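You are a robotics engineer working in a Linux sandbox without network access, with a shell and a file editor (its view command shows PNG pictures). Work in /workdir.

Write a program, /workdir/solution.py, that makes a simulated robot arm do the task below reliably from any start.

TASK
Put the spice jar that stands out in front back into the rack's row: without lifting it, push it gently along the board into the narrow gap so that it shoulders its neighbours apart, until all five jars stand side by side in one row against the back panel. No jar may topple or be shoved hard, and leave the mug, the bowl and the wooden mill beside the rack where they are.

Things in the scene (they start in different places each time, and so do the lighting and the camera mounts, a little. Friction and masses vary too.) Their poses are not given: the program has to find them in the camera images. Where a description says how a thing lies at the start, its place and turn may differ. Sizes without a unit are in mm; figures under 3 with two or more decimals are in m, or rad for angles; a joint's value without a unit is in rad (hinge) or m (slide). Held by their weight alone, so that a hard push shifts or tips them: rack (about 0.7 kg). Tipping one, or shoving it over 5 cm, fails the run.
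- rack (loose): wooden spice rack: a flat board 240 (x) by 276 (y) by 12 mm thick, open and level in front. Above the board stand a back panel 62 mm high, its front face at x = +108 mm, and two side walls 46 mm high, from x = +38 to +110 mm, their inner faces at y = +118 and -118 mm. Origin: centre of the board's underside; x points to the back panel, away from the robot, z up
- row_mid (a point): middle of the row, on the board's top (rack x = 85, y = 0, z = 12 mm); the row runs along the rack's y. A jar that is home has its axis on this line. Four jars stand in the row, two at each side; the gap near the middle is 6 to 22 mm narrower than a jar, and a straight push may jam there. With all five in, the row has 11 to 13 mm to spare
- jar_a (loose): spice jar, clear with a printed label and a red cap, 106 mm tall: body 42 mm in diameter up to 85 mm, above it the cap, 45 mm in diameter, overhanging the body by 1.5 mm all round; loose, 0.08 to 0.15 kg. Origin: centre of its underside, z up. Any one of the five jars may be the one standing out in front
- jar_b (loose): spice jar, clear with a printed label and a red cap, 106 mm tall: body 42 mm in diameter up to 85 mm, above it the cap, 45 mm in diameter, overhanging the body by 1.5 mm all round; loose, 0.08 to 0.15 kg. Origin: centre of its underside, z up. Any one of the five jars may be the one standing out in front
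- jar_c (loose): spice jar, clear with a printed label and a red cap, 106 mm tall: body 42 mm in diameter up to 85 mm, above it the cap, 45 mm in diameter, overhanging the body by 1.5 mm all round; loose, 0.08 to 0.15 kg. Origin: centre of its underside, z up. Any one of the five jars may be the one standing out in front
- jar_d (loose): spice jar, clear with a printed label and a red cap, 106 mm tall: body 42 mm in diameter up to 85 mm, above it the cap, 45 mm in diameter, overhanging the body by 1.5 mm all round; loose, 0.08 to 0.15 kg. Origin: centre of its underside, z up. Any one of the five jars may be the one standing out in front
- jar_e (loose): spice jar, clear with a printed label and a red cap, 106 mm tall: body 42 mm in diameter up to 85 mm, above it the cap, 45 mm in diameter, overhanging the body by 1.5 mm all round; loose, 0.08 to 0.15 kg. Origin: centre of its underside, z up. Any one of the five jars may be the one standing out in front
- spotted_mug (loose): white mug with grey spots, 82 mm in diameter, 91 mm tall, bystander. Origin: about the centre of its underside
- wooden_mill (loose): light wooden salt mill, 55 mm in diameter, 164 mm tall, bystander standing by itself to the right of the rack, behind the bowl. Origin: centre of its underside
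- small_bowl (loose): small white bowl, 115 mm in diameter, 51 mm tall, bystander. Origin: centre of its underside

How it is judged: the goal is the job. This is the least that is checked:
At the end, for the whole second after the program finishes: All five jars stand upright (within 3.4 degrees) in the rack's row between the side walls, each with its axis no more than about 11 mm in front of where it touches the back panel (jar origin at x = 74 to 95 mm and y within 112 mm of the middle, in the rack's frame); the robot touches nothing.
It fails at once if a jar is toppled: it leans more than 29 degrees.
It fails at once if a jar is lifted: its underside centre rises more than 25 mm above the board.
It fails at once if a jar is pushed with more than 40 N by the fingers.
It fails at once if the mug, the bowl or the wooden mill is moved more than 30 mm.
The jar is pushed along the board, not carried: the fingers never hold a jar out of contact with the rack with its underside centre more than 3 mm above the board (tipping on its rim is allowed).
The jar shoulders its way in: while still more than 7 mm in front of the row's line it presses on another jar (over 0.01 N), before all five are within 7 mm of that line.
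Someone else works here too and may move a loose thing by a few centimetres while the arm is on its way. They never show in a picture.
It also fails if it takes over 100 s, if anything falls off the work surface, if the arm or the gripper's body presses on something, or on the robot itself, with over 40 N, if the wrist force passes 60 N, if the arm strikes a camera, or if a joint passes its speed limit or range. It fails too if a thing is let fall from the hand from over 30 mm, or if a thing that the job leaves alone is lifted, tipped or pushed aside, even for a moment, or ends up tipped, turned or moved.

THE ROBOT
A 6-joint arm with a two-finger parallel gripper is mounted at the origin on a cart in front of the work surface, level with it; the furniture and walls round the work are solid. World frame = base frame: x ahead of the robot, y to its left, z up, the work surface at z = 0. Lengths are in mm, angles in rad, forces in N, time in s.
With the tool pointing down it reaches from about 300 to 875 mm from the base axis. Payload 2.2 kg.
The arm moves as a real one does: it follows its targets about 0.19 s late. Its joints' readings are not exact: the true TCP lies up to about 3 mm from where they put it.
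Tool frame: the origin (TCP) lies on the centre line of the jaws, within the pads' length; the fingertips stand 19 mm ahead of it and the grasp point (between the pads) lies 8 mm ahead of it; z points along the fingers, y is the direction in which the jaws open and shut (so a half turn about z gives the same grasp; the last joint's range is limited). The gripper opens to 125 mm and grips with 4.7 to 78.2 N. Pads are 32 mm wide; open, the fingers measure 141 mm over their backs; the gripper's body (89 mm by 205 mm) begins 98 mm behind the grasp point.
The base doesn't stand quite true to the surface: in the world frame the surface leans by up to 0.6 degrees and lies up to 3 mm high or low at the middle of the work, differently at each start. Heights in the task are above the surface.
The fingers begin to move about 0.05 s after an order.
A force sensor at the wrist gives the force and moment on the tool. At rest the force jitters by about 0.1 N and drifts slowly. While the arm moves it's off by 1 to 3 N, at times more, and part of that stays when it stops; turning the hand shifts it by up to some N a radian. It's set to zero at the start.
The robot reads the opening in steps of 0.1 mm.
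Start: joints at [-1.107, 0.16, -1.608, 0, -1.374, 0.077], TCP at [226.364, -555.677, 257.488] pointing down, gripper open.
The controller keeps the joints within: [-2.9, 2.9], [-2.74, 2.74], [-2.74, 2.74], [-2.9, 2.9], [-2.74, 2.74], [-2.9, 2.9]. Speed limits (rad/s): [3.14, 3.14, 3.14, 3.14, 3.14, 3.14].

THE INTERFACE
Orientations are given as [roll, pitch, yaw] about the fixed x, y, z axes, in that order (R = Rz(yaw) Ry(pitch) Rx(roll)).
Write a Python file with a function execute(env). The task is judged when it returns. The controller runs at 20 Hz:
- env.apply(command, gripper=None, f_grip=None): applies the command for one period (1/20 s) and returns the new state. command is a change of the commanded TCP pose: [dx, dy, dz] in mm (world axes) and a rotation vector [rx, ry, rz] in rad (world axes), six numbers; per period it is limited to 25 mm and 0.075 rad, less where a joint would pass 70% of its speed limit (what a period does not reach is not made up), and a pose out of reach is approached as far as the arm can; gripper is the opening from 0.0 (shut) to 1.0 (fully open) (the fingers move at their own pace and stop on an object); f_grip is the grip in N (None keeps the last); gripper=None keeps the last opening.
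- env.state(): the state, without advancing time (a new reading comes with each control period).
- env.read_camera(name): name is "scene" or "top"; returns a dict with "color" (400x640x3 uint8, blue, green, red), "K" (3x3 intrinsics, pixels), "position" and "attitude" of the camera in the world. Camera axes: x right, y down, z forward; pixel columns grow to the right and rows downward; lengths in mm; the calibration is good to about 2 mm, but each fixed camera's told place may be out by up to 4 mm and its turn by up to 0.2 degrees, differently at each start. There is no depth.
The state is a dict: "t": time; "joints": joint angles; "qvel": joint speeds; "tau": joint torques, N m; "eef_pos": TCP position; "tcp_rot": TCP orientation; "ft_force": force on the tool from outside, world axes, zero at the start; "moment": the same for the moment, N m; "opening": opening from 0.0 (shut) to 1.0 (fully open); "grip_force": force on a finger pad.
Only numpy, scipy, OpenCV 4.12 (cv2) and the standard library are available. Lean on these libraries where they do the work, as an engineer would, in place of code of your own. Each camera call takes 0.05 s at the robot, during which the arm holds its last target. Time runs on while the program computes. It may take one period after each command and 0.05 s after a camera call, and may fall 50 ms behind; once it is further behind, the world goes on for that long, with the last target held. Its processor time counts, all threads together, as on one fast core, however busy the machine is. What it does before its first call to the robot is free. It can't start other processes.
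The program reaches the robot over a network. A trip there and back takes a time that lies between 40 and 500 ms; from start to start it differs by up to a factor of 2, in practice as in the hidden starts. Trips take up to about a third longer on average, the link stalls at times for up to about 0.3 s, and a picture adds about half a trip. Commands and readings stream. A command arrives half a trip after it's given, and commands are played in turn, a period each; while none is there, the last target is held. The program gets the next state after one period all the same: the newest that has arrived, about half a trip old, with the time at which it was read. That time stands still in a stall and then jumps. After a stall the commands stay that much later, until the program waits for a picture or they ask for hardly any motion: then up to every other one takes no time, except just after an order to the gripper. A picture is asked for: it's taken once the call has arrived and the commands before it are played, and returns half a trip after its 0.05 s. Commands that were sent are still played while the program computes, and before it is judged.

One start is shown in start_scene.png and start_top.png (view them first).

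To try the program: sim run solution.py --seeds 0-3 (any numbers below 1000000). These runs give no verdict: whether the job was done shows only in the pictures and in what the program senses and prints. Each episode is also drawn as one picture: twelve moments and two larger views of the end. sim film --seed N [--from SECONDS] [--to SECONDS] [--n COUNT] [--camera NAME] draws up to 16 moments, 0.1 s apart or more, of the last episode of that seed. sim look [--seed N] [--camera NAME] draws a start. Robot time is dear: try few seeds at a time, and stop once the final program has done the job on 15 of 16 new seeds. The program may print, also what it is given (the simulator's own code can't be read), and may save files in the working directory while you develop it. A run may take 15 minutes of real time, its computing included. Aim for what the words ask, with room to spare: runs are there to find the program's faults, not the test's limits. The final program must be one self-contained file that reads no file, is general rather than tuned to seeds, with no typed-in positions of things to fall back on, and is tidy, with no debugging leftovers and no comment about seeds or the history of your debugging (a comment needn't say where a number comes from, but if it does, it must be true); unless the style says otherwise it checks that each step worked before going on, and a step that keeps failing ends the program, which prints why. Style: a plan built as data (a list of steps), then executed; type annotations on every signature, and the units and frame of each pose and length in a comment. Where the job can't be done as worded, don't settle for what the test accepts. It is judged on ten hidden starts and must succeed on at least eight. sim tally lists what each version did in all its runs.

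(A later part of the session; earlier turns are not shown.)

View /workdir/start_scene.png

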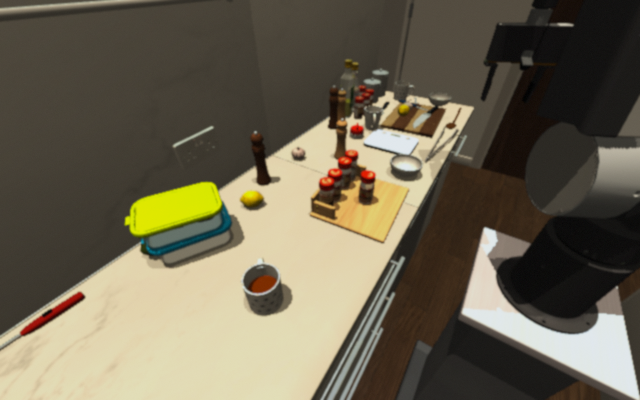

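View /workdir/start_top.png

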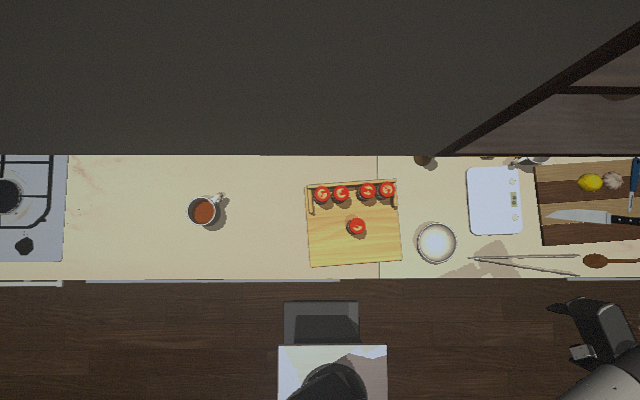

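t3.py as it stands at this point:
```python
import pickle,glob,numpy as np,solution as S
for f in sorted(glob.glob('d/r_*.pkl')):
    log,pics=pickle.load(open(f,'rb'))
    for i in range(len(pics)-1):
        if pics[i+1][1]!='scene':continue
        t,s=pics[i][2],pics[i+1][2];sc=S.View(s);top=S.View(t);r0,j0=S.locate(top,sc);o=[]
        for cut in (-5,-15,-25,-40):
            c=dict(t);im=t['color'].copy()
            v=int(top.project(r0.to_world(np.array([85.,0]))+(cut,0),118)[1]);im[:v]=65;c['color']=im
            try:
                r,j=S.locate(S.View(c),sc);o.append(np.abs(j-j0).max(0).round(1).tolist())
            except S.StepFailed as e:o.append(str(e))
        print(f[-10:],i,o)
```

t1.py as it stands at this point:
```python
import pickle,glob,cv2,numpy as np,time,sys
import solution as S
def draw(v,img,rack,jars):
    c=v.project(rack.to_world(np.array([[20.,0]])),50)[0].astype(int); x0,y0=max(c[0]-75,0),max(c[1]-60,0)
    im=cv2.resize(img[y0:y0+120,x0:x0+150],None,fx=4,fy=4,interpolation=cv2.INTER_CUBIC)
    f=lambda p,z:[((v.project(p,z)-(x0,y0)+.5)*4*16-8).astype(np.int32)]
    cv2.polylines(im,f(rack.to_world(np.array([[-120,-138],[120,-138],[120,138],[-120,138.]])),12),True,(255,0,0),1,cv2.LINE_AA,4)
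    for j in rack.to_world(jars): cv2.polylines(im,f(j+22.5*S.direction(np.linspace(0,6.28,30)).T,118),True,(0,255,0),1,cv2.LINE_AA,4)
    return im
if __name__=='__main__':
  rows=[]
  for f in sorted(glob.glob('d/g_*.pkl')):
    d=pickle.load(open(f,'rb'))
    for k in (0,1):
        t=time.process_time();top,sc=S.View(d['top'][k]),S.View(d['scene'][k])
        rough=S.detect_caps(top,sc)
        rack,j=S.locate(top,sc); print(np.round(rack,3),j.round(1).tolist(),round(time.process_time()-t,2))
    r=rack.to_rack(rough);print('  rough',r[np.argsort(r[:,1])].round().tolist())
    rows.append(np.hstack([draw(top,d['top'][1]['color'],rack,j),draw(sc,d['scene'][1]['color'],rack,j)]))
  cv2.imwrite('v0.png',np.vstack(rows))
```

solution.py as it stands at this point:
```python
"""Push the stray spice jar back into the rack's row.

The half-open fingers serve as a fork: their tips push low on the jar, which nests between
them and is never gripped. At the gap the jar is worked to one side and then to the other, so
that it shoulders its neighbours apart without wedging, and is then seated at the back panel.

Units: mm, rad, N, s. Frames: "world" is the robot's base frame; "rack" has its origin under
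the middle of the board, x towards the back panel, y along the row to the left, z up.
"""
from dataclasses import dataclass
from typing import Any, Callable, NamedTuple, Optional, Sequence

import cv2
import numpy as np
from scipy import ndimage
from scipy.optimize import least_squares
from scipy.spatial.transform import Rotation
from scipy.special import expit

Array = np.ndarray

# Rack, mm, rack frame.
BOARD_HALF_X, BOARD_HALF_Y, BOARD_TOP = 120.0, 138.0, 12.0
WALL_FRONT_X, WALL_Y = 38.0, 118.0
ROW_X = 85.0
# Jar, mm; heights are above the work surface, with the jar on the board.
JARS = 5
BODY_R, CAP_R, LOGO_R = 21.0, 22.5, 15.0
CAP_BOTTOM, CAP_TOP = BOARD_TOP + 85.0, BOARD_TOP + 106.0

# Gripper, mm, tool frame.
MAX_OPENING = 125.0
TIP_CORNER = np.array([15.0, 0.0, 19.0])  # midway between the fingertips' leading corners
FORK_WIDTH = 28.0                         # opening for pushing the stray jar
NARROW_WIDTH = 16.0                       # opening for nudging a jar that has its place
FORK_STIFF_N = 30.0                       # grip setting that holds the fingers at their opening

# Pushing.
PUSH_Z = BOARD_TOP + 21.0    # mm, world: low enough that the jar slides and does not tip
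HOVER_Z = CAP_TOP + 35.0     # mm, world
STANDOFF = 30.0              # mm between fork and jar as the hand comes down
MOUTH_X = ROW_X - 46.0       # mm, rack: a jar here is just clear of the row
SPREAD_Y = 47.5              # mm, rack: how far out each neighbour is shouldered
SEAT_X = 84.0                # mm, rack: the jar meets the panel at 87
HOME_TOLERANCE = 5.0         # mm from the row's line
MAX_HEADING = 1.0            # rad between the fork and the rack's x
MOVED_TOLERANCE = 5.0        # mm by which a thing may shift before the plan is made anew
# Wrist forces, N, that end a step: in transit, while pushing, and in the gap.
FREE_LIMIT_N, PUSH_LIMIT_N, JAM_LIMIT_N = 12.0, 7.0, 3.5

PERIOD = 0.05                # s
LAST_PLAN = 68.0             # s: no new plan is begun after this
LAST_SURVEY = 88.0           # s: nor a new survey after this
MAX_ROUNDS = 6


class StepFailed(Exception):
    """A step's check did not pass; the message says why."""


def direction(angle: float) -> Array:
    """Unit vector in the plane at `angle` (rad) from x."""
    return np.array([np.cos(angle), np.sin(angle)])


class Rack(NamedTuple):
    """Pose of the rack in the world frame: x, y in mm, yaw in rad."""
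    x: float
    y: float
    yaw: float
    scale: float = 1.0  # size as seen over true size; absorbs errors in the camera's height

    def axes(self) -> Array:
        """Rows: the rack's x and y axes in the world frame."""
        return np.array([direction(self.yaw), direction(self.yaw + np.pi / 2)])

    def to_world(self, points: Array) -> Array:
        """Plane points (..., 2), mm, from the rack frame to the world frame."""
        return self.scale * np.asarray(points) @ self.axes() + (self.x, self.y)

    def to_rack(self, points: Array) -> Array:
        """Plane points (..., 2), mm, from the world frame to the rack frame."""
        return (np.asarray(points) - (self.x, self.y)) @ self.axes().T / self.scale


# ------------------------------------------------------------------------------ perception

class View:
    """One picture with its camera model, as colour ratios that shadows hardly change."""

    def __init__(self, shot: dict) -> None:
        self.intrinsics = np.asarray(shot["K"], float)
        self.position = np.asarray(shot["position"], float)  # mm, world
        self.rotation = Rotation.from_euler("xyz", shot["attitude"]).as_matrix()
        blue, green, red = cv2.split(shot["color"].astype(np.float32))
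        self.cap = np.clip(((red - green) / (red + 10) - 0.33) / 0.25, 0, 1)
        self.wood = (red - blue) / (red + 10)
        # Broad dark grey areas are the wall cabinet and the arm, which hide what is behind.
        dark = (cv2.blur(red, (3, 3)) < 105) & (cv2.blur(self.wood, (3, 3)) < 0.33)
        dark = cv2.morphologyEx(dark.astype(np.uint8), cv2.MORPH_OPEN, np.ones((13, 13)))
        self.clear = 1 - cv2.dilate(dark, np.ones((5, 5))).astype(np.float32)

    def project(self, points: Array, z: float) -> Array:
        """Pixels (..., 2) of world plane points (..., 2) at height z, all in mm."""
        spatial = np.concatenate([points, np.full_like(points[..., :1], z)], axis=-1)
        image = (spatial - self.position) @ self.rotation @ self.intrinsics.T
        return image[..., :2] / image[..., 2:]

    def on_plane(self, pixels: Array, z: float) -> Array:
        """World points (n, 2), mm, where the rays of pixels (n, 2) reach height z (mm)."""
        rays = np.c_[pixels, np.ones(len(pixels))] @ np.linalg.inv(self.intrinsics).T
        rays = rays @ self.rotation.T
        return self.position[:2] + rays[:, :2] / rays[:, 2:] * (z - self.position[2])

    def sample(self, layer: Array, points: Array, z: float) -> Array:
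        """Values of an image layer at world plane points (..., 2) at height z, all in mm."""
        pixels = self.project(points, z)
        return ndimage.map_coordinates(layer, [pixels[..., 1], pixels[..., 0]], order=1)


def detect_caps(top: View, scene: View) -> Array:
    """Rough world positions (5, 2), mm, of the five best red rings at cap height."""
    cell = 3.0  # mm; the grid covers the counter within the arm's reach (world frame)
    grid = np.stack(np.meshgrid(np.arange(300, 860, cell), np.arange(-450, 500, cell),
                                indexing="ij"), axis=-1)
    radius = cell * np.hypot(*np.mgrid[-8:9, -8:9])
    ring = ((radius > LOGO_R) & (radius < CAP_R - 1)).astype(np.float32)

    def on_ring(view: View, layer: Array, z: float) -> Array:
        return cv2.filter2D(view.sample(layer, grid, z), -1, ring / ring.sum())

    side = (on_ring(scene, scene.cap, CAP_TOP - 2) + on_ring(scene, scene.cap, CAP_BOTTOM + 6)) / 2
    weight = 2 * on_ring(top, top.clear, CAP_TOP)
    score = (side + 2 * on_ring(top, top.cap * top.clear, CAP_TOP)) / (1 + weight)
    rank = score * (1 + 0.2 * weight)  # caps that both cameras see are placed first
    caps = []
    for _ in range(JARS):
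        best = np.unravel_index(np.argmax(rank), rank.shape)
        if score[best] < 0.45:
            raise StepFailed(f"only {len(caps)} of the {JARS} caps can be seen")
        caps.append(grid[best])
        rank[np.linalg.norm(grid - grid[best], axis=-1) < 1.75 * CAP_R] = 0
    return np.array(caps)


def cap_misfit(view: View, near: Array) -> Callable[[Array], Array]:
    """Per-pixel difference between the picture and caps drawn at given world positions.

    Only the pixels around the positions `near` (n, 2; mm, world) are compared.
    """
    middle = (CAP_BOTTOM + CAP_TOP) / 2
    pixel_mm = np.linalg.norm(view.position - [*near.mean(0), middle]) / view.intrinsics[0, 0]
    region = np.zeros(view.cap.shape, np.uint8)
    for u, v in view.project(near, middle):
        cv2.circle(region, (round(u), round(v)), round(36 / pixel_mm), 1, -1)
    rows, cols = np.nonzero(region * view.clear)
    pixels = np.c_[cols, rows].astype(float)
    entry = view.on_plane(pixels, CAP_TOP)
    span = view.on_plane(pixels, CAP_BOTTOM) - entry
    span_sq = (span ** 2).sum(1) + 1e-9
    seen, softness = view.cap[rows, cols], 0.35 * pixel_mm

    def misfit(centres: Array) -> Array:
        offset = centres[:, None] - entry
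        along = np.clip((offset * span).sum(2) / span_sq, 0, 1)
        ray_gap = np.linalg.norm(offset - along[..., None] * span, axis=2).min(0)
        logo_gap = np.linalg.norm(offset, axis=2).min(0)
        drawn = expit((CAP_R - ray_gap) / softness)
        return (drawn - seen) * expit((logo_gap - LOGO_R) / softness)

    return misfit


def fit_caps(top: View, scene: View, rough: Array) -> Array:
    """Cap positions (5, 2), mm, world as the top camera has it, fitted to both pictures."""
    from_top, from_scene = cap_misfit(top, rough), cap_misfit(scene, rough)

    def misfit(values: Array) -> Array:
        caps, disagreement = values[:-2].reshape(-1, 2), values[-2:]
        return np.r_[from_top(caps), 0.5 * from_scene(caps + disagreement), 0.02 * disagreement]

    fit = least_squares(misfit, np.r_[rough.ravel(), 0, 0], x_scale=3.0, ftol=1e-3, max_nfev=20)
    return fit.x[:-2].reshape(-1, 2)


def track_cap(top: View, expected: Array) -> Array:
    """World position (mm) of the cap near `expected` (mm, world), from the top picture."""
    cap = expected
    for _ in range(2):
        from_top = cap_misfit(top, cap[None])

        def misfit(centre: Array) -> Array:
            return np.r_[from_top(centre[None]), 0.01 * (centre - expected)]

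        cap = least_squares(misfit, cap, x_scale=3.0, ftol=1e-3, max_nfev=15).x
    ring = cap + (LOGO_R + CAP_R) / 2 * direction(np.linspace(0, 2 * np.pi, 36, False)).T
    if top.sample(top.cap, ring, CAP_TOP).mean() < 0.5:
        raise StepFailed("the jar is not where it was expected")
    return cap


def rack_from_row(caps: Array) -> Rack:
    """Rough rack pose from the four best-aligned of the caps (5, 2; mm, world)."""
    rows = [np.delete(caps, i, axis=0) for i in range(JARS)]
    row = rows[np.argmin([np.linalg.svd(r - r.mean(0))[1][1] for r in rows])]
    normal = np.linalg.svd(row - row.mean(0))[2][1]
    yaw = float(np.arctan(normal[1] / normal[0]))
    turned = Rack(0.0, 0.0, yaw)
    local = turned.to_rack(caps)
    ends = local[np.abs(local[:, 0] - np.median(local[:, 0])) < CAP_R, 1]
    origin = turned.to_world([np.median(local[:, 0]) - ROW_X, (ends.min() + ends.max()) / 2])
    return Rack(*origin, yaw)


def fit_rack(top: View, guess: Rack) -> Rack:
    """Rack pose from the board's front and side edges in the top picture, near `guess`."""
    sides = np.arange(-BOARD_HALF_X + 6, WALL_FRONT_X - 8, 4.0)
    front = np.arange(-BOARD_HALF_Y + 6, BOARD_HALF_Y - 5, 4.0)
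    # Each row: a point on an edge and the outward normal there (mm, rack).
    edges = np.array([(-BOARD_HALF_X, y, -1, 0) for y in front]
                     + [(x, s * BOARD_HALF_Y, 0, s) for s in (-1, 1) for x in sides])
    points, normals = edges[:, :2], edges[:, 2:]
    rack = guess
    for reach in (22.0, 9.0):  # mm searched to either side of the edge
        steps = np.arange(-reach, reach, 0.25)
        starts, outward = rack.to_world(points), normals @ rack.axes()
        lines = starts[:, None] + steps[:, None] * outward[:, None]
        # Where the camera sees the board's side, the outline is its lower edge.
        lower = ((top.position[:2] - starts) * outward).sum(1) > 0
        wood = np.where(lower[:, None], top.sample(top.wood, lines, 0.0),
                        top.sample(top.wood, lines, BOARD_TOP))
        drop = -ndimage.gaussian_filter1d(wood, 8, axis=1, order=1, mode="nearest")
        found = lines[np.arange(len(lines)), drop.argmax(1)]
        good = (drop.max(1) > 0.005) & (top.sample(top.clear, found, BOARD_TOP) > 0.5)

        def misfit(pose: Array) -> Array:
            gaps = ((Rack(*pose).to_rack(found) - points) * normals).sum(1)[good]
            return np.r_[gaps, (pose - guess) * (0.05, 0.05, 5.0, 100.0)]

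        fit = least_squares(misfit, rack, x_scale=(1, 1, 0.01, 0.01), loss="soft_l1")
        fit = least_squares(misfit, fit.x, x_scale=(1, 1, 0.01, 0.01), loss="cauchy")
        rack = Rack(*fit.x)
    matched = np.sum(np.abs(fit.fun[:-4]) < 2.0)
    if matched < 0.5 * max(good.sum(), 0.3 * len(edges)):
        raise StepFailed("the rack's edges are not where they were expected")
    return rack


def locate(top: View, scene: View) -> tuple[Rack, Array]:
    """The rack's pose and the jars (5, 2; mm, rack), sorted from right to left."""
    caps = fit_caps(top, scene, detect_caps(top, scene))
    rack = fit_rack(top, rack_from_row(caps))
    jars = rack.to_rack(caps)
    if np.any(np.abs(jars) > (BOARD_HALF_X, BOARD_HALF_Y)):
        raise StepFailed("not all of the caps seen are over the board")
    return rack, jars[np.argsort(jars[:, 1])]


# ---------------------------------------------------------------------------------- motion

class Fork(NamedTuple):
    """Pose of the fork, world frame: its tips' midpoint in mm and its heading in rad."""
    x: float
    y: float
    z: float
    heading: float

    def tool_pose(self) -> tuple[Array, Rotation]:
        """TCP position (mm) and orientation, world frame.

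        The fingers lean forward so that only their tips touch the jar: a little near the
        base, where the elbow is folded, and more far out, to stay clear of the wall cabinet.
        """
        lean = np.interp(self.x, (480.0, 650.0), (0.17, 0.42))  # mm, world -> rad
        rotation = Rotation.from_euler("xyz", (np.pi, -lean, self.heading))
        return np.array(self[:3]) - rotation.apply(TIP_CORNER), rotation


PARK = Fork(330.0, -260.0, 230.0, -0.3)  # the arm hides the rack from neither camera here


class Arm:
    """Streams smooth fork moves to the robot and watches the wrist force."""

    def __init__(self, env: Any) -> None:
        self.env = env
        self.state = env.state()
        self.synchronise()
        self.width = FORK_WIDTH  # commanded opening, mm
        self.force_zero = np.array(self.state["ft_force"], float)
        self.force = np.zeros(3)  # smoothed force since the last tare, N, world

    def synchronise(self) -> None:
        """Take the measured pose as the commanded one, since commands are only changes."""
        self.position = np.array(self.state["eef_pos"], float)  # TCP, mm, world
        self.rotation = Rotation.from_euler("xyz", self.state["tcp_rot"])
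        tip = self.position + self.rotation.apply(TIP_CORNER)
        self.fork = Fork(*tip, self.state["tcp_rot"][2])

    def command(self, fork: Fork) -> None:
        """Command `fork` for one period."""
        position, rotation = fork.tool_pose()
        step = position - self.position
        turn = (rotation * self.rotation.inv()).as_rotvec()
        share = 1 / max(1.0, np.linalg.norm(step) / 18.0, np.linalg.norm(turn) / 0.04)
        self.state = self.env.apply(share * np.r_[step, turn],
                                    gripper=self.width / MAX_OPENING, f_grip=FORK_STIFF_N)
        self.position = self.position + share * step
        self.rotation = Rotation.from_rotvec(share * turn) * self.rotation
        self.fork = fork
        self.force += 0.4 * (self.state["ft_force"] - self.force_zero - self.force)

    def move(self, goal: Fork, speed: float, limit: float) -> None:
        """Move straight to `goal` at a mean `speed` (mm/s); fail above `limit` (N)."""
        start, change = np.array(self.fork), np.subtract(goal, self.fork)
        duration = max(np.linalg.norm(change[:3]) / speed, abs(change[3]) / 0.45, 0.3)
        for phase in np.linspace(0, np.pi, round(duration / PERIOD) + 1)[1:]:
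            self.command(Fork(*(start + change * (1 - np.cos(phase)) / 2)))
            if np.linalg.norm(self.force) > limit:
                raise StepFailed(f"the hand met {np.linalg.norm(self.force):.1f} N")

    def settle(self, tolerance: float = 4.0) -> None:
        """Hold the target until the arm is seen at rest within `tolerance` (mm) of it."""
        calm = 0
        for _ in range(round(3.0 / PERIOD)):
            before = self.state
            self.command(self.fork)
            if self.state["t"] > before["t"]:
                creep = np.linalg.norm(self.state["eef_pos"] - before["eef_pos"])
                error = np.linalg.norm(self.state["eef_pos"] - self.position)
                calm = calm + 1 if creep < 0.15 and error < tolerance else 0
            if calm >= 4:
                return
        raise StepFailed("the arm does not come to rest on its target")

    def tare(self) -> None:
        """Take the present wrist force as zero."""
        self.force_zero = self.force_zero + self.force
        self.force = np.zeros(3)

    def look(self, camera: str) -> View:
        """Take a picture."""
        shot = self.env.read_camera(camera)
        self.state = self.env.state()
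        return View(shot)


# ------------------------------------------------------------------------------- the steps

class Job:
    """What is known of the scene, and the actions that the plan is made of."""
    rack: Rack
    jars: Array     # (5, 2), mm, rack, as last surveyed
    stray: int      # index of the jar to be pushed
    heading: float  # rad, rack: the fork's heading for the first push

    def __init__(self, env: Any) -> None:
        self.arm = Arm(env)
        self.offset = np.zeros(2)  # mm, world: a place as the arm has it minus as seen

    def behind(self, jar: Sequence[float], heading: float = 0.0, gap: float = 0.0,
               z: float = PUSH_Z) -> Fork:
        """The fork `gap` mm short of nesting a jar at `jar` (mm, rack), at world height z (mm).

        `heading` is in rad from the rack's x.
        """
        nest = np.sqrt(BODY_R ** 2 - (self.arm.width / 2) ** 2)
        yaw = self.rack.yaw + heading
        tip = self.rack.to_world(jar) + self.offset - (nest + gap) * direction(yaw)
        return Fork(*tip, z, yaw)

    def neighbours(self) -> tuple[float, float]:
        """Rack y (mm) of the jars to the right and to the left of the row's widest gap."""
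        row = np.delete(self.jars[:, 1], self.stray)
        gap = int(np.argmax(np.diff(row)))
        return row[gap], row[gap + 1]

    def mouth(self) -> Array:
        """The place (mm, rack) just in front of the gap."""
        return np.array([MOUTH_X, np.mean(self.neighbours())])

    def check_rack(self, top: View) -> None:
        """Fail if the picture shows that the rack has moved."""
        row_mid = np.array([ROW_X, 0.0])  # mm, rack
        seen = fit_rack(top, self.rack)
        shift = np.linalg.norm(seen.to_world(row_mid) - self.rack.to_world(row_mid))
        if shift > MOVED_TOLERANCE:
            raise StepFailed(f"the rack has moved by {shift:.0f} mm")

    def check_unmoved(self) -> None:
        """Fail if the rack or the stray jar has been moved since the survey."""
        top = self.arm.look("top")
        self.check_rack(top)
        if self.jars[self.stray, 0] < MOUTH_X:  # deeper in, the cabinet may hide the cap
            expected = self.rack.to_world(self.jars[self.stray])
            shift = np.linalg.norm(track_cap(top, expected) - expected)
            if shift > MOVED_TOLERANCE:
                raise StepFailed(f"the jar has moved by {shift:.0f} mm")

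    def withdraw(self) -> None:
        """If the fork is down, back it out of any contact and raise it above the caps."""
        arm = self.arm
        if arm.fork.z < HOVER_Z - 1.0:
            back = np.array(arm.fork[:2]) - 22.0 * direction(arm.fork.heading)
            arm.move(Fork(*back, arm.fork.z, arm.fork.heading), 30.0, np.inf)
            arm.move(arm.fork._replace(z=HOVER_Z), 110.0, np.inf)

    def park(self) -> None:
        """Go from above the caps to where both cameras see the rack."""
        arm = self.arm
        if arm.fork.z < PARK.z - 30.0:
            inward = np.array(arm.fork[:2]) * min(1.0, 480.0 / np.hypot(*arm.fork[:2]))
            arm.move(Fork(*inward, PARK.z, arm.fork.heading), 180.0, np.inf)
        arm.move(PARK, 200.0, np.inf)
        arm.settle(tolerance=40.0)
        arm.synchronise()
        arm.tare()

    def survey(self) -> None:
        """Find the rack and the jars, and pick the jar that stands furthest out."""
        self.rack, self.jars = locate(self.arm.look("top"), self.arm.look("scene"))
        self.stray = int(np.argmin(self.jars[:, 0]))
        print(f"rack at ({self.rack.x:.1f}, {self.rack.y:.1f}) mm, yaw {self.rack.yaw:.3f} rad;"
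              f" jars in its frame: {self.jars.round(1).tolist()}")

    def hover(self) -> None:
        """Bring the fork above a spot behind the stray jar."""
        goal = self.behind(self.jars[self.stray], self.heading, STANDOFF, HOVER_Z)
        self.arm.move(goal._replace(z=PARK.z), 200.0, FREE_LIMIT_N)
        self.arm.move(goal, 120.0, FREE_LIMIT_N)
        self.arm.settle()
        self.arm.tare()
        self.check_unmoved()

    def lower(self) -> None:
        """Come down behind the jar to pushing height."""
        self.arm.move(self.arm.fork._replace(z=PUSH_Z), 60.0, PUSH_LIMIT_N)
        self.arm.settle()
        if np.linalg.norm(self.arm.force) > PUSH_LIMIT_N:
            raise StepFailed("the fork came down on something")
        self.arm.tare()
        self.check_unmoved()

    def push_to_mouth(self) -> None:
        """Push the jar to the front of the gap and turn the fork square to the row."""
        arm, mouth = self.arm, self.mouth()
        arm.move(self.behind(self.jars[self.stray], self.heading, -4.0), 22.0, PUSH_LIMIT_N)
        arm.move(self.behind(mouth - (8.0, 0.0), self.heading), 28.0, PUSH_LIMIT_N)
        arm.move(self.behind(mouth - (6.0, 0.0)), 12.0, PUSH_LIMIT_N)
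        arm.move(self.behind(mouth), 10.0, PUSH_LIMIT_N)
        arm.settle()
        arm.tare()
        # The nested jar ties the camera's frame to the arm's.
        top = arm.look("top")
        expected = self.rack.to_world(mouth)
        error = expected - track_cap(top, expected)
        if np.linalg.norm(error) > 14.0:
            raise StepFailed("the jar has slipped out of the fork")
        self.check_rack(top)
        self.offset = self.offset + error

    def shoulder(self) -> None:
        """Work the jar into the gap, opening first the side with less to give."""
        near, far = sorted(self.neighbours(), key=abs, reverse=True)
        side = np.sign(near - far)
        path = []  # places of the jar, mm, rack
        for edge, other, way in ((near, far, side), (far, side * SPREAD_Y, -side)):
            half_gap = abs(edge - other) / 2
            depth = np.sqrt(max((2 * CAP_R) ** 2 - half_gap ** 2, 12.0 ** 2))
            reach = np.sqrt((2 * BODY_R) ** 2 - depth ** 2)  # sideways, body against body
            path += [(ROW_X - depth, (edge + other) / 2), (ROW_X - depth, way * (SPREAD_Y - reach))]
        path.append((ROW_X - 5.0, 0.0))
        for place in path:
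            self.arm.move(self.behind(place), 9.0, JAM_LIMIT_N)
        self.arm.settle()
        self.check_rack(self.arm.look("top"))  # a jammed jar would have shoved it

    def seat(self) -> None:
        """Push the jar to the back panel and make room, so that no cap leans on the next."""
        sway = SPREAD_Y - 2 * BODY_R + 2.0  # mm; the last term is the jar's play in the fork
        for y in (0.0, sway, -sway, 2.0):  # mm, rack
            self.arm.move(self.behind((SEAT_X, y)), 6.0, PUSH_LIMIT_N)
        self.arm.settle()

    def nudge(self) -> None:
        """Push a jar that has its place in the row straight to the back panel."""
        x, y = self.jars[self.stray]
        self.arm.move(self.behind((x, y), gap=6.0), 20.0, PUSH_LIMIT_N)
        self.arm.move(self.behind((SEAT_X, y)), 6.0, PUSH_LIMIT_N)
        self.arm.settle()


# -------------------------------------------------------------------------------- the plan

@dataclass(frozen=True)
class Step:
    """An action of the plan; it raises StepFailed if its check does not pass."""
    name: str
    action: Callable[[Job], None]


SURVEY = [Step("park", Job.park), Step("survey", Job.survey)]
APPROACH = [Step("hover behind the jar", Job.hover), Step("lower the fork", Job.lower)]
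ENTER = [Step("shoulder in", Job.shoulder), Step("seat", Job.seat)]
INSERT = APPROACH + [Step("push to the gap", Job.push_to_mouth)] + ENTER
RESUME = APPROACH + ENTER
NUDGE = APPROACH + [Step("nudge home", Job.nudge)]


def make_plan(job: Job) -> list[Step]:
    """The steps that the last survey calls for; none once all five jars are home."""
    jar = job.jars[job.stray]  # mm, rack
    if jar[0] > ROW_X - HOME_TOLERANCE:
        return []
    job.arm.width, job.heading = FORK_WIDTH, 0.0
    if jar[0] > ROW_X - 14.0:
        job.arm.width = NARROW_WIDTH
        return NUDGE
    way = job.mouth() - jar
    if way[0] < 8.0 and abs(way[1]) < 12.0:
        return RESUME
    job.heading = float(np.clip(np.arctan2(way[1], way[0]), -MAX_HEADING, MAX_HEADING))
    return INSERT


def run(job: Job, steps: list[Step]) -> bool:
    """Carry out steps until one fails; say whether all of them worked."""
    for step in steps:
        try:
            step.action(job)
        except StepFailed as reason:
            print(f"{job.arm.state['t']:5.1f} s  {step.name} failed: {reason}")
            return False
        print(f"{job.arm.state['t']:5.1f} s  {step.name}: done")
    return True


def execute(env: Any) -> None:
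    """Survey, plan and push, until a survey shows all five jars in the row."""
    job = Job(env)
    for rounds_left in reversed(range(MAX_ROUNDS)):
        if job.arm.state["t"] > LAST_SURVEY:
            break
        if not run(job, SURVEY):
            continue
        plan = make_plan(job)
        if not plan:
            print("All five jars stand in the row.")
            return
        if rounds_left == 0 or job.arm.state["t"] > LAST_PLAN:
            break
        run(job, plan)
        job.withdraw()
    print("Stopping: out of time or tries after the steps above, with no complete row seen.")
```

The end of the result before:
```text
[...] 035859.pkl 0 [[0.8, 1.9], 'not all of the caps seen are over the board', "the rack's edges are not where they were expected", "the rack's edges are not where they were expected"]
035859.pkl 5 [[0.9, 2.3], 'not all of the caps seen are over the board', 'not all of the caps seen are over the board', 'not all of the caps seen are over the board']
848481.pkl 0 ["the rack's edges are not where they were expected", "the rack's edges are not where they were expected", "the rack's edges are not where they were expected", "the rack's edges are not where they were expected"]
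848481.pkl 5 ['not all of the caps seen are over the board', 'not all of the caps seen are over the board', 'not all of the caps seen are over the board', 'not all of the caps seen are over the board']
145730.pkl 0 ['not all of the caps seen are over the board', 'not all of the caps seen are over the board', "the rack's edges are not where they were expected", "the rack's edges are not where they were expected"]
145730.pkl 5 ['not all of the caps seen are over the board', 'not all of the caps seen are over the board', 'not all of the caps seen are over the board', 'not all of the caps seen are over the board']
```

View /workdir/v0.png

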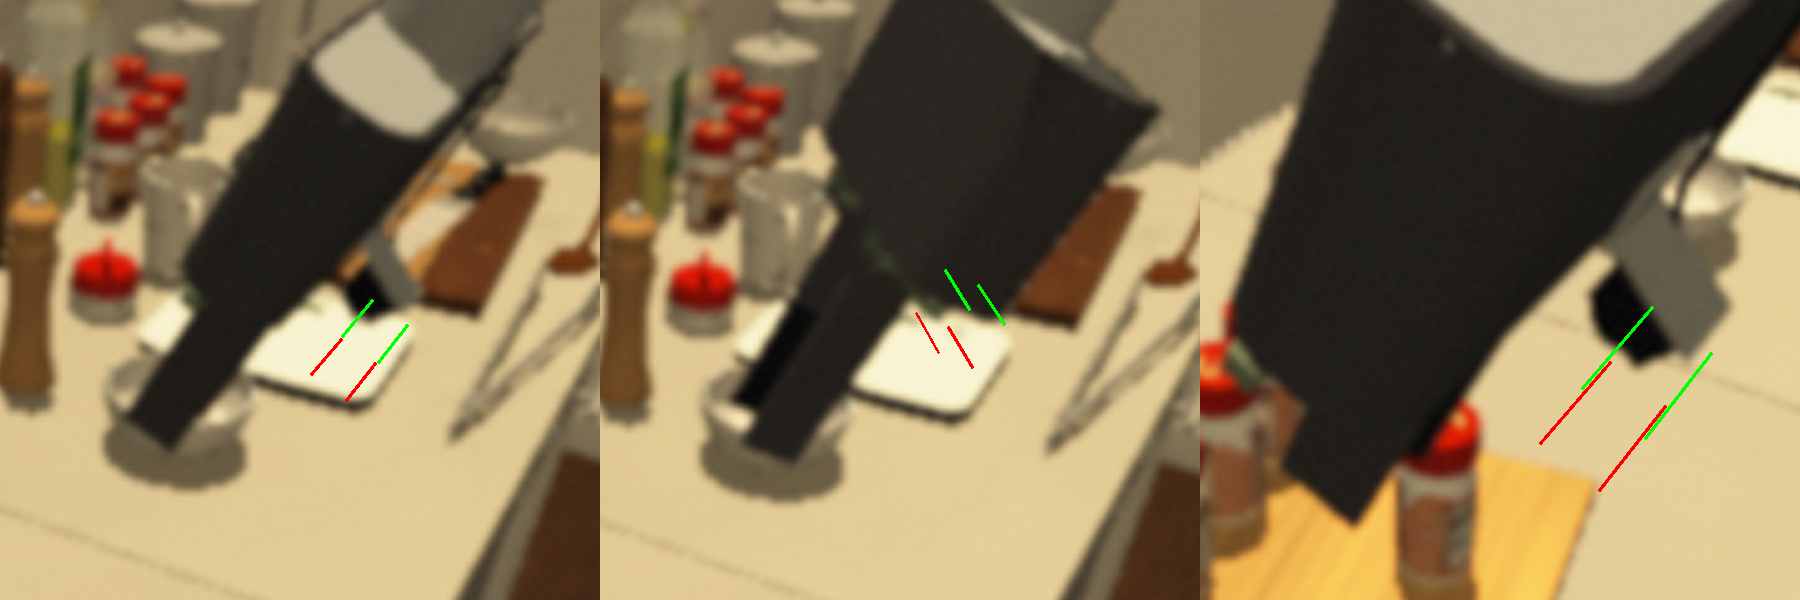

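```bash
cd /workdir; python3 - <<'E'
s=open('solution.py').read()
def rep(a,b):
    global s
    assert s.count(a)==1,a
    s=s.replace(a,b)
rep('''def detect_caps(top: View, scene: View) -> Array:
    """Rough world positions (5, 2), mm, of the five best red rings at cap height."""
    cell = 3.0  # mm; the grid covers the counter within the arm's reach (world frame)
    grid = np.stack(np.meshgrid(np.arange(300, 860, cell), np.arange(-450, 500, cell),
                                indexing="ij"), axis=-1)
''','''def plane_grid(xs: Array, ys: Array) -> Array:
    """All pairs of the coordinates, shaped (len(xs), len(ys), 2)."""
    return np.stack(np.meshgrid(xs, ys, indexing="ij"), axis=-1)


def detect_rack(top: View) -> Rack:
    """Rough rack pose: where a board's outline has wood inside its front and sides only."""
    cell, band = 4.0, 12.0  # mm
    grid = plane_grid(np.arange(240, 880, cell), np.arange(-480, 560, cell))  # mm, world
    wood = top.sample(top.wood, grid, BOARD_TOP)
    patch = cell * plane_grid(np.arange(-50, 51), np.arange(-50, 51))
    best_contrast, best = 0.05, None
    for yaw in np.arange(-0.7, 0.7, 0.035):
        x, y = np.moveaxis(Rack(0.0, 0.0, yaw).to_rack(patch), -1, 0)
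        along_side = (x > -BOARD_HALF_X) & (x < WALL_FRONT_X)
        contrasts = []
        for depth, extent in ((x + BOARD_HALF_X, np.abs(y) < BOARD_HALF_Y),
                              (BOARD_HALF_Y - y, along_side), (BOARD_HALF_Y + y, along_side)):
            inside = extent & (depth > 0) & (depth < band)
            outside = extent & (depth < 0) & (depth > -band)
            kernel = inside / inside.sum() - outside / outside.sum()
            contrasts.append(cv2.filter2D(wood, -1, kernel.astype(np.float32)))
        contrast = (np.min(contrasts, axis=0) + np.mean(contrasts, axis=0)) / 2
        peak = np.unravel_index(np.argmax(contrast), contrast.shape)
        if contrast[peak] > best_contrast:
            best_contrast, best = contrast[peak], Rack(*grid[peak], yaw)
    if best is None:
        raise StepFailed("the rack cannot be seen")
    return best


def detect_caps(top: View, scene: View, rack: Rack) -> Array:
    """Rough world positions (5, 2), mm, of the five best red rings over the board."""
    cell = 3.0  # mm
    local = plane_grid(np.arange(-150, 151, cell), np.arange(-171, 172, cell))  # mm, rack
    grid = rack.to_world(local)
''')
rep('''    caps = []
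''','''    rank[np.any(np.abs(local) > (BOARD_HALF_X, BOARD_HALF_Y - 10), axis=-1)] = 0
    caps = []
''')
rep("if score[best] < 0.45:","if rank[best] < 0.4:")
a=s.index("def rack_from_row");b=s.index("def fit_rack");s=s[:a]+s[b:]
rep('''    caps = fit_caps(top, scene, detect_caps(top, scene))
    rack = fit_rack(top, rack_from_row(caps))
    jars = rack.to_rack(caps)
    if np.any(np.abs(jars) > (BOARD_HALF_X, BOARD_HALF_Y)):
        raise StepFailed("not all of the caps seen are over the board")
''','''    rack = fit_rack(top, detect_rack(top))
    jars = rack.to_rack(fit_caps(top, scene, detect_caps(top, scene, rack)))
''')
rep("Callable, NamedTuple, Optional, Sequence","Callable, NamedTuple, Sequence")
open('solution.py','w').write(s)
E
sed -i 's/rough=S.detect_caps(top,sc)/rough=S.detect_caps(top,sc,S.detect_rack(top));print(np.round(S.detect_rack(top),2))/' t1.py
export OMP_NUM_THREADS=1; python3 t1.py; python3 t3.py
```

```text
[5.76e+02 1.76e+02 2.50e-01 1.00e+00]
[5.76956e+02 1.74323e+02 2.24000e-01 9.95000e-01] [[83.5, -92.8], [84.5, -36.1], [-48.0, -33.1], [85.4, 34.1], [83.7, 91.6]] 1.74
[5.76e+02 1.76e+02 2.50e-01 1.00e+00]
[5.76926e+02 1.74326e+02 2.24000e-01 9.95000e-01] [[83.5, -92.8], [84.5, -36.2], [-48.0, -33.2], [85.4, 34.1], [83.8, 91.6]] 1.71
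  rough [[83.0, -93.0], [85.0, -36.0], [-48.0, -32.0], [83.0, 34.0], [82.0, 91.0]]
[4.76e+02 8.40e+01 4.00e-02 1.00e+00]
[4.77062e+02 8.32830e+01 4.20000e-02 9.93000e-01] [[82.1, -92.0], [82.3, -37.2], [83.6, 35.0], [-72.8, 35.7], [81.1, 91.9]] 1.63
[4.76e+02 8.40e+01 4.00e-02 1.00e+00]
[4.77048e+02 8.32860e+01 4.20000e-02 9.93000e-01] [[82.2, -92.0], [82.4, -37.2], [83.6, 35.1], [-72.8, 35.6], [81.1, 92.0]] 1.74
  rough [[83.0, -90.0], [80.0, -36.0], [-73.0, 34.0], [84.0, 36.0], [81.0, 91.0]]
[ 5.28e+02  1.60e+01 -2.40e-01  1.00e+00]
[ 5.27575e+02  1.59600e+01 -2.44000e-01  9.97000e-01] [[85.3, -93.3], [-58.0, -74.8], [85.2, -43.0], [84.3, 40.8], [85.5, 93.5]] 1.97
[ 5.28e+02  1.60e+01 -2.40e-01  1.00e+00]
[ 5.27539e+02  1.59710e+01 -2.44000e-01  9.97000e-01] [[85.2, -93.4], [-57.9, -74.8], [85.2, -43.0], [84.3, 40.9], [85.6, 93.4]] 2.26
  rough [[85.0, -93.0], [-60.0, -75.0], [85.0, -42.0], [82.0, 39.0], [85.0, 93.0]]
[ 5.8e+02 -8.0e+00 -2.1e-01  1.0e+00]
[ 5.78735e+02 -8.12900e+00 -2.05000e-01  9.96000e-01] [[85.2, -92.6], [83.2, -37.9], [-63.2, -0.0], [83.1, 38.6], [84.9, 92.5]] 1.78
[ 5.8e+02 -8.0e+00 -2.1e-01  1.0e+00]
[ 5.78774e+02 -8.11200e+00 -2.05000e-01  9.97000e-01] [[85.1, -92.7], [83.1, -38.0], [-63.3, -0.1], [83.1, 38.6], [84.8, 92.4]] 2.06
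  rough [[82.0, -90.0], [82.0, -39.0], [-65.0, 1.0], [80.0, 39.0], [83.0, 93.0]]
561344.pkl 0 [[0.8, 3.7], [1.1, 3.5], [1.0, 3.5], [1.1, 2.6]]
561344.pkl 5 [[1.2, 4.3], [1.1, 4.3], [1.2, 4.6], [1.5, 4.4]]
306469.pkl 0 [[0.2, 0.3], [0.2, 1.0], [2.6, 2.9], [4.3, 4.5]]
306469.pkl 5 [[0.2, 0.2], [0.5, 1.0], [0.4, 7.5], [4.3, 5.5]]
035859.pkl 0 [[0.8, 1.9], [1.1, 2.9], [2.0, 3.3], [3.0, 2.8]]
035859.pkl 5 [[0.9, 2.3], [1.7, 3.5], [2.1, 4.1], [6.9, 10.9]]
848481.pkl 0 [[1.0, 0.9], [2.1, 5.4], [3.1, 5.5], [3.1, 5.8]]
848481.pkl 5 [[1.4, 1.5], [1.9, 3.1], [1.8, 5.4], [11.7, 9.0]]
145730.pkl 0 [[0.9, 0.5], [1.2, 1.6], [0.8, 3.2], [1.4, 3.8]]
145730.pkl 5 [[0.9, 0.6], [1.2, 2.4], [2.4, 5.6], [0.9, 8.8]]
```

```bash
cd /workdir; python3 - <<'E'
s=open('solution.py').read()
def rep(a,b):
    global s
    assert s.count(a)==1,a
    s=s.replace(a,b)
rep("np.arange(-0.7, 0.7, 0.035)","np.arange(-0.6, 0.61, 0.05)")
rep('''def fit_caps(top: View, scene: View, rough: Array) -> Array:
    """Cap positions (5, 2), mm, world as the top camera has it, fitted to both pictures."""
    from_top, from_scene = cap_misfit(top, rough), cap_misfit(scene, rough)

    def misfit(values: Array) -> Array:
        caps, disagreement = values[:-2].reshape(-1, 2), values[-2:]
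        return np.r_[from_top(caps), 0.5 * from_scene(caps + disagreement), 0.02 * disagreement]

    fit = least_squares(misfit, np.r_[rough.ravel(), 0, 0], x_scale=3.0, ftol=1e-3, max_nfev=20)
    return fit.x[:-2].reshape(-1, 2)
''','''def fit_caps(top: View, scene: View, rough: Array) -> tuple[Array, Array]:
    """Cap positions (5, 2) fitted to both pictures, and the scene camera's shift (2).

    Both are in mm, in the world frame as the top camera has it. The shift is by how much
    further on the scene camera sees the same caps.
    """
    from_top, from_scene = cap_misfit(top, rough), cap_misfit(scene, rough)

    def misfit(values: Array) -> Array:
        caps, shift = values[:-2].reshape(-1, 2), values[-2:]
        return np.r_[from_top(caps), 0.5 * from_scene(caps + shift), 0.05 * shift]

    fit = least_squares(misfit, np.r_[rough.ravel(), 0, 0], x_scale=3.0, ftol=1e-3, max_nfev=20)
    return fit.x[:-2].reshape(-1, 2), fit.x[-2:]
''')
a=s.index("def locate");b=s.index("# ---------------------------------------------------------------------------------- motion");s=s[:a]+s[b:]
rep('''        self.rack, self.jars = locate(self.arm.look("top"), self.arm.look("scene"))
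''','''        top, scene = self.arm.look("top"), self.arm.look("scene")
        scene.position[:2] -= self.scene_shift
        self.rack = fit_rack(top, detect_rack(top))
        caps, shift = fit_caps(top, scene, detect_caps(top, scene, self.rack))
        self.scene_shift = self.scene_shift + shift
        jars = self.rack.to_rack(caps)
        self.jars = jars[np.argsort(jars[:, 1])]
''')
rep('self.position = np.asarray(shot["position"], float)','self.position = np.array(shot["position"], float)')
rep("# (5, 2), mm, rack, as last surveyed","# (5, 2), mm, rack, from right to left, as last surveyed")
rep('''minus as seen
''','''minus as seen
        self.scene_shift = np.zeros(2)  # mm, world: as the scene camera has it minus the top
''')
open('solution.py','w').write(s)
E
cat > t3.py <<'E'
import pickle,glob,numpy as np,solution as S,io,contextlib
class A:
    def look(s,n): return S.View(s.p[n])
for f in sorted(glob.glob('d/r_*.pkl')):
    log,pics=pickle.load(open(f,'rb'));ref={}
    for cut in (None,-5,-25,-40):
        J=S.Job.__new__(S.Job);J.arm=A();J.scene_shift=np.zeros(2);o=[]
        for i in range(len(pics)-1):
            if pics[i+1][1]!='scene':continue
            c=dict(pics[i][2])
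            if cut:
                im=c['color'].copy();im[:int(S.View(c).project(ref[i][0].to_world(np.array([85.,0]))+(cut,0),118)[1])]=65;c['color']=im
            J.arm.p={'top':c,'scene':pics[i+1][2]}
            with contextlib.redirect_stdout(io.StringIO()): J.survey()
            if not cut: ref[i]=(J.rack,J.jars);o.append(J.scene_shift.round(1).tolist())
            else:o.append(np.abs(J.jars-ref[i][1]).max(0).round(1).tolist())
        if o:print(f[-10:],cut,o)
E
OMP_NUM_THREADS=1 python3 t3.py
cat > faultA.txt <<'E'

_sv=Job.survey; _n=[0]
def _survey(j):
    _sv(j); _n[0]+=1
    if _n[0]==1: j.jars[j.stray]+=(15,22)
SURVEY[1]=Step("survey",_survey)
def _short(j):
    j.arm.move(j.behind((57.,np.mean(j.neighbours()))),9.,3.5); j.arm.settle(); raise StepFailed("injected")
INSERT[3]=Step("shoulder",_short)
E
cat > faultB.txt <<'E'

def _short(j):
    j.arm.move(j.behind((72.,np.mean(j.neighbours()))),9.,3.5); j.arm.settle(); raise StepFailed("injected")
INSERT[3]=Step("shoulder",_short)
E
cat solution.py faultA.txt head.txt > devA.py; cat solution.py faultB.txt head.txt > devB.py; sim run devA.py --seeds 6;  sim run devB.py --seeds 0
```

```text
561344.pkl None [[1.3, -1.9], [1.0, -2.0]]
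561344.pkl -5 [[0.8, 3.7], [1.3, 4.1]]
561344.pkl -25 [[1.0, 3.5], [1.2, 4.6]]
561344.pkl -40 [[1.1, 2.6], [1.8, 4.0]]
306469.pkl None [[4.4, -1.4], [4.1, -1.2]]
306469.pkl -5 [[0.2, 0.3], [0.2, 0.2]]
306469.pkl -25 [[2.6, 2.9], [0.4, 7.3]]
306469.pkl -40 [[4.2, 4.4], [3.2, 5.8]]
035859.pkl None [[-8.2, 8.5], [-8.8, 8.1]]
035859.pkl -5 [[0.8, 1.8], [0.9, 2.2]]
035859.pkl -25 [[2.1, 3.2], [2.1, 4.1]]
035859.pkl -40 [[3.1, 2.7], [2.9, 2.6]]
848481.pkl None [[7.9, -10.8], [8.6, -10.0]]
848481.pkl -5 [[1.1, 1.0], [1.3, 1.1]]
848481.pkl -25 [[3.0, 5.3], [2.1, 4.2]]
848481.pkl -40 [[2.9, 5.7], [2.1, 7.0]]
145730.pkl None [[-0.6, 5.4], [-0.3, 5.7]]
145730.pkl -5 [[0.9, 0.5], [0.9, 0.6]]
145730.pkl -25 [[0.8, 3.2], [2.3, 5.5]]
145730.pkl -40 [[1.4, 3.7], [0.9, 2.5]]
seed 6: ran (78.08 s, 0.91 s of it while the program computed)
  peaks (forces smoothed over 0.04 s; joint_speed as a share of its limit): {'wrist_N': 2.72, 'joint_speed': 0.39}
  printed:
      2.9 s  park: done
    rack at (572.1, -84.3) mm, yaw -0.061 rad; jars in its frame: [[83.3, -93.9], [82.9, -34.8], [-80.7, 31.3], [87.0, 34.5], [88.0, 92.3]]
      4.6 s  survey: done
      9.2 s  hover behind the jar failed: the jar has moved by 21 mm
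     12.2 s  park: done
    rack at (572.0, -84.2) mm, yaw -0.061 rad; jars in its frame: [[83.2, -93.9], [82.9, -34.8], [-80.6, 31.3], [87.0, 34.4], [88.0, 92.3]]
     14.0 s  survey: done
     18.6 s  hover behind the jar: done
     22.6 s  lower the fork: done
     31.2 s  push to the gap: done
     33.8 s  shoulder failed: injected
     39.3 s  park: done
    rack at (572.0, -84.2) mm, yaw -0.061 rad; jars in its frame: [[83.4, -94.0], [83.8, -35.1], [57.9, -0.4], [86.8, 34.2], [88.2, 92.2]]
     41.0 s  survey: done
     45.8 s  hover behind the jar: done
     50.0 s  lower the fork: done
     61.9 s  shoulder in: done
     69.0 s  seat: done
     74.4 s  park: done
    rack at (571.9, -84.2) mm, yaw -0.060 rad; jars in its frame: [[83.3, -93.9], [87.8, -44.6], [88.1, 0.0], [89.6, 44.6], [88.1, 91.9]]
     76.2 s  survey: done
    All five jars stand in the row.
    /workdir/d/r_1799216163676348991.pkl offset [-4.1  0.6]
seed 6 drawn, picture: /workdir/pics/film_12_6.png
1 run
seed 0: ran (67.7 s, 0.61 s of it while the program computed)
  peaks (forces smoothed over 0.04 s; joint_speed as a share of its limit): {'wrist_N': 1.68, 'joint_speed': 0.37}
  printed:
      3.0 s  park: done
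    rack at (527.6, 16.0) mm, yaw -0.244 rad; jars in its frame: [[85.3, -93.4], [-57.9, -74.8], [85.3, -43.0], [84.3, 40.8], [85.5, 93.5]]
      4.8 s  survey: done
      9.7 s  hover behind the jar: done
     13.7 s  lower the fork: done
     23.4 s  push to the gap: done
     27.4 s  shoulder failed: injected
     32.7 s  park: done
    rack at (527.6, 16.0) mm, yaw -0.244 rad; jars in its frame: [[85.2, -93.3], [86.3, -45.2], [69.9, -3.5], [84.2, 40.7], [85.4, 93.4]]
     34.3 s  survey: done
     39.5 s  hover behind the jar: done
     43.5 s  lower the fork: done
     52.2 s  shoulder in: done
     59.1 s  seat: done
     64.2 s  park: done
    rack at (527.6, 16.0) mm, yaw -0.244 rad; jars in its frame: [[85.2, -93.1], [86.7, -47.8], [86.3, -2.9], [84.9, 42.9], [85.5, 93.4]]
     66.0 s  survey: done
    All five jars stand in the row.
    /workdir/d/r_1799216279853618114.pkl offset [-6.5 -3.1]
seed 0 drawn, picture: /workdir/pics/film_13_0.png
1 run
```

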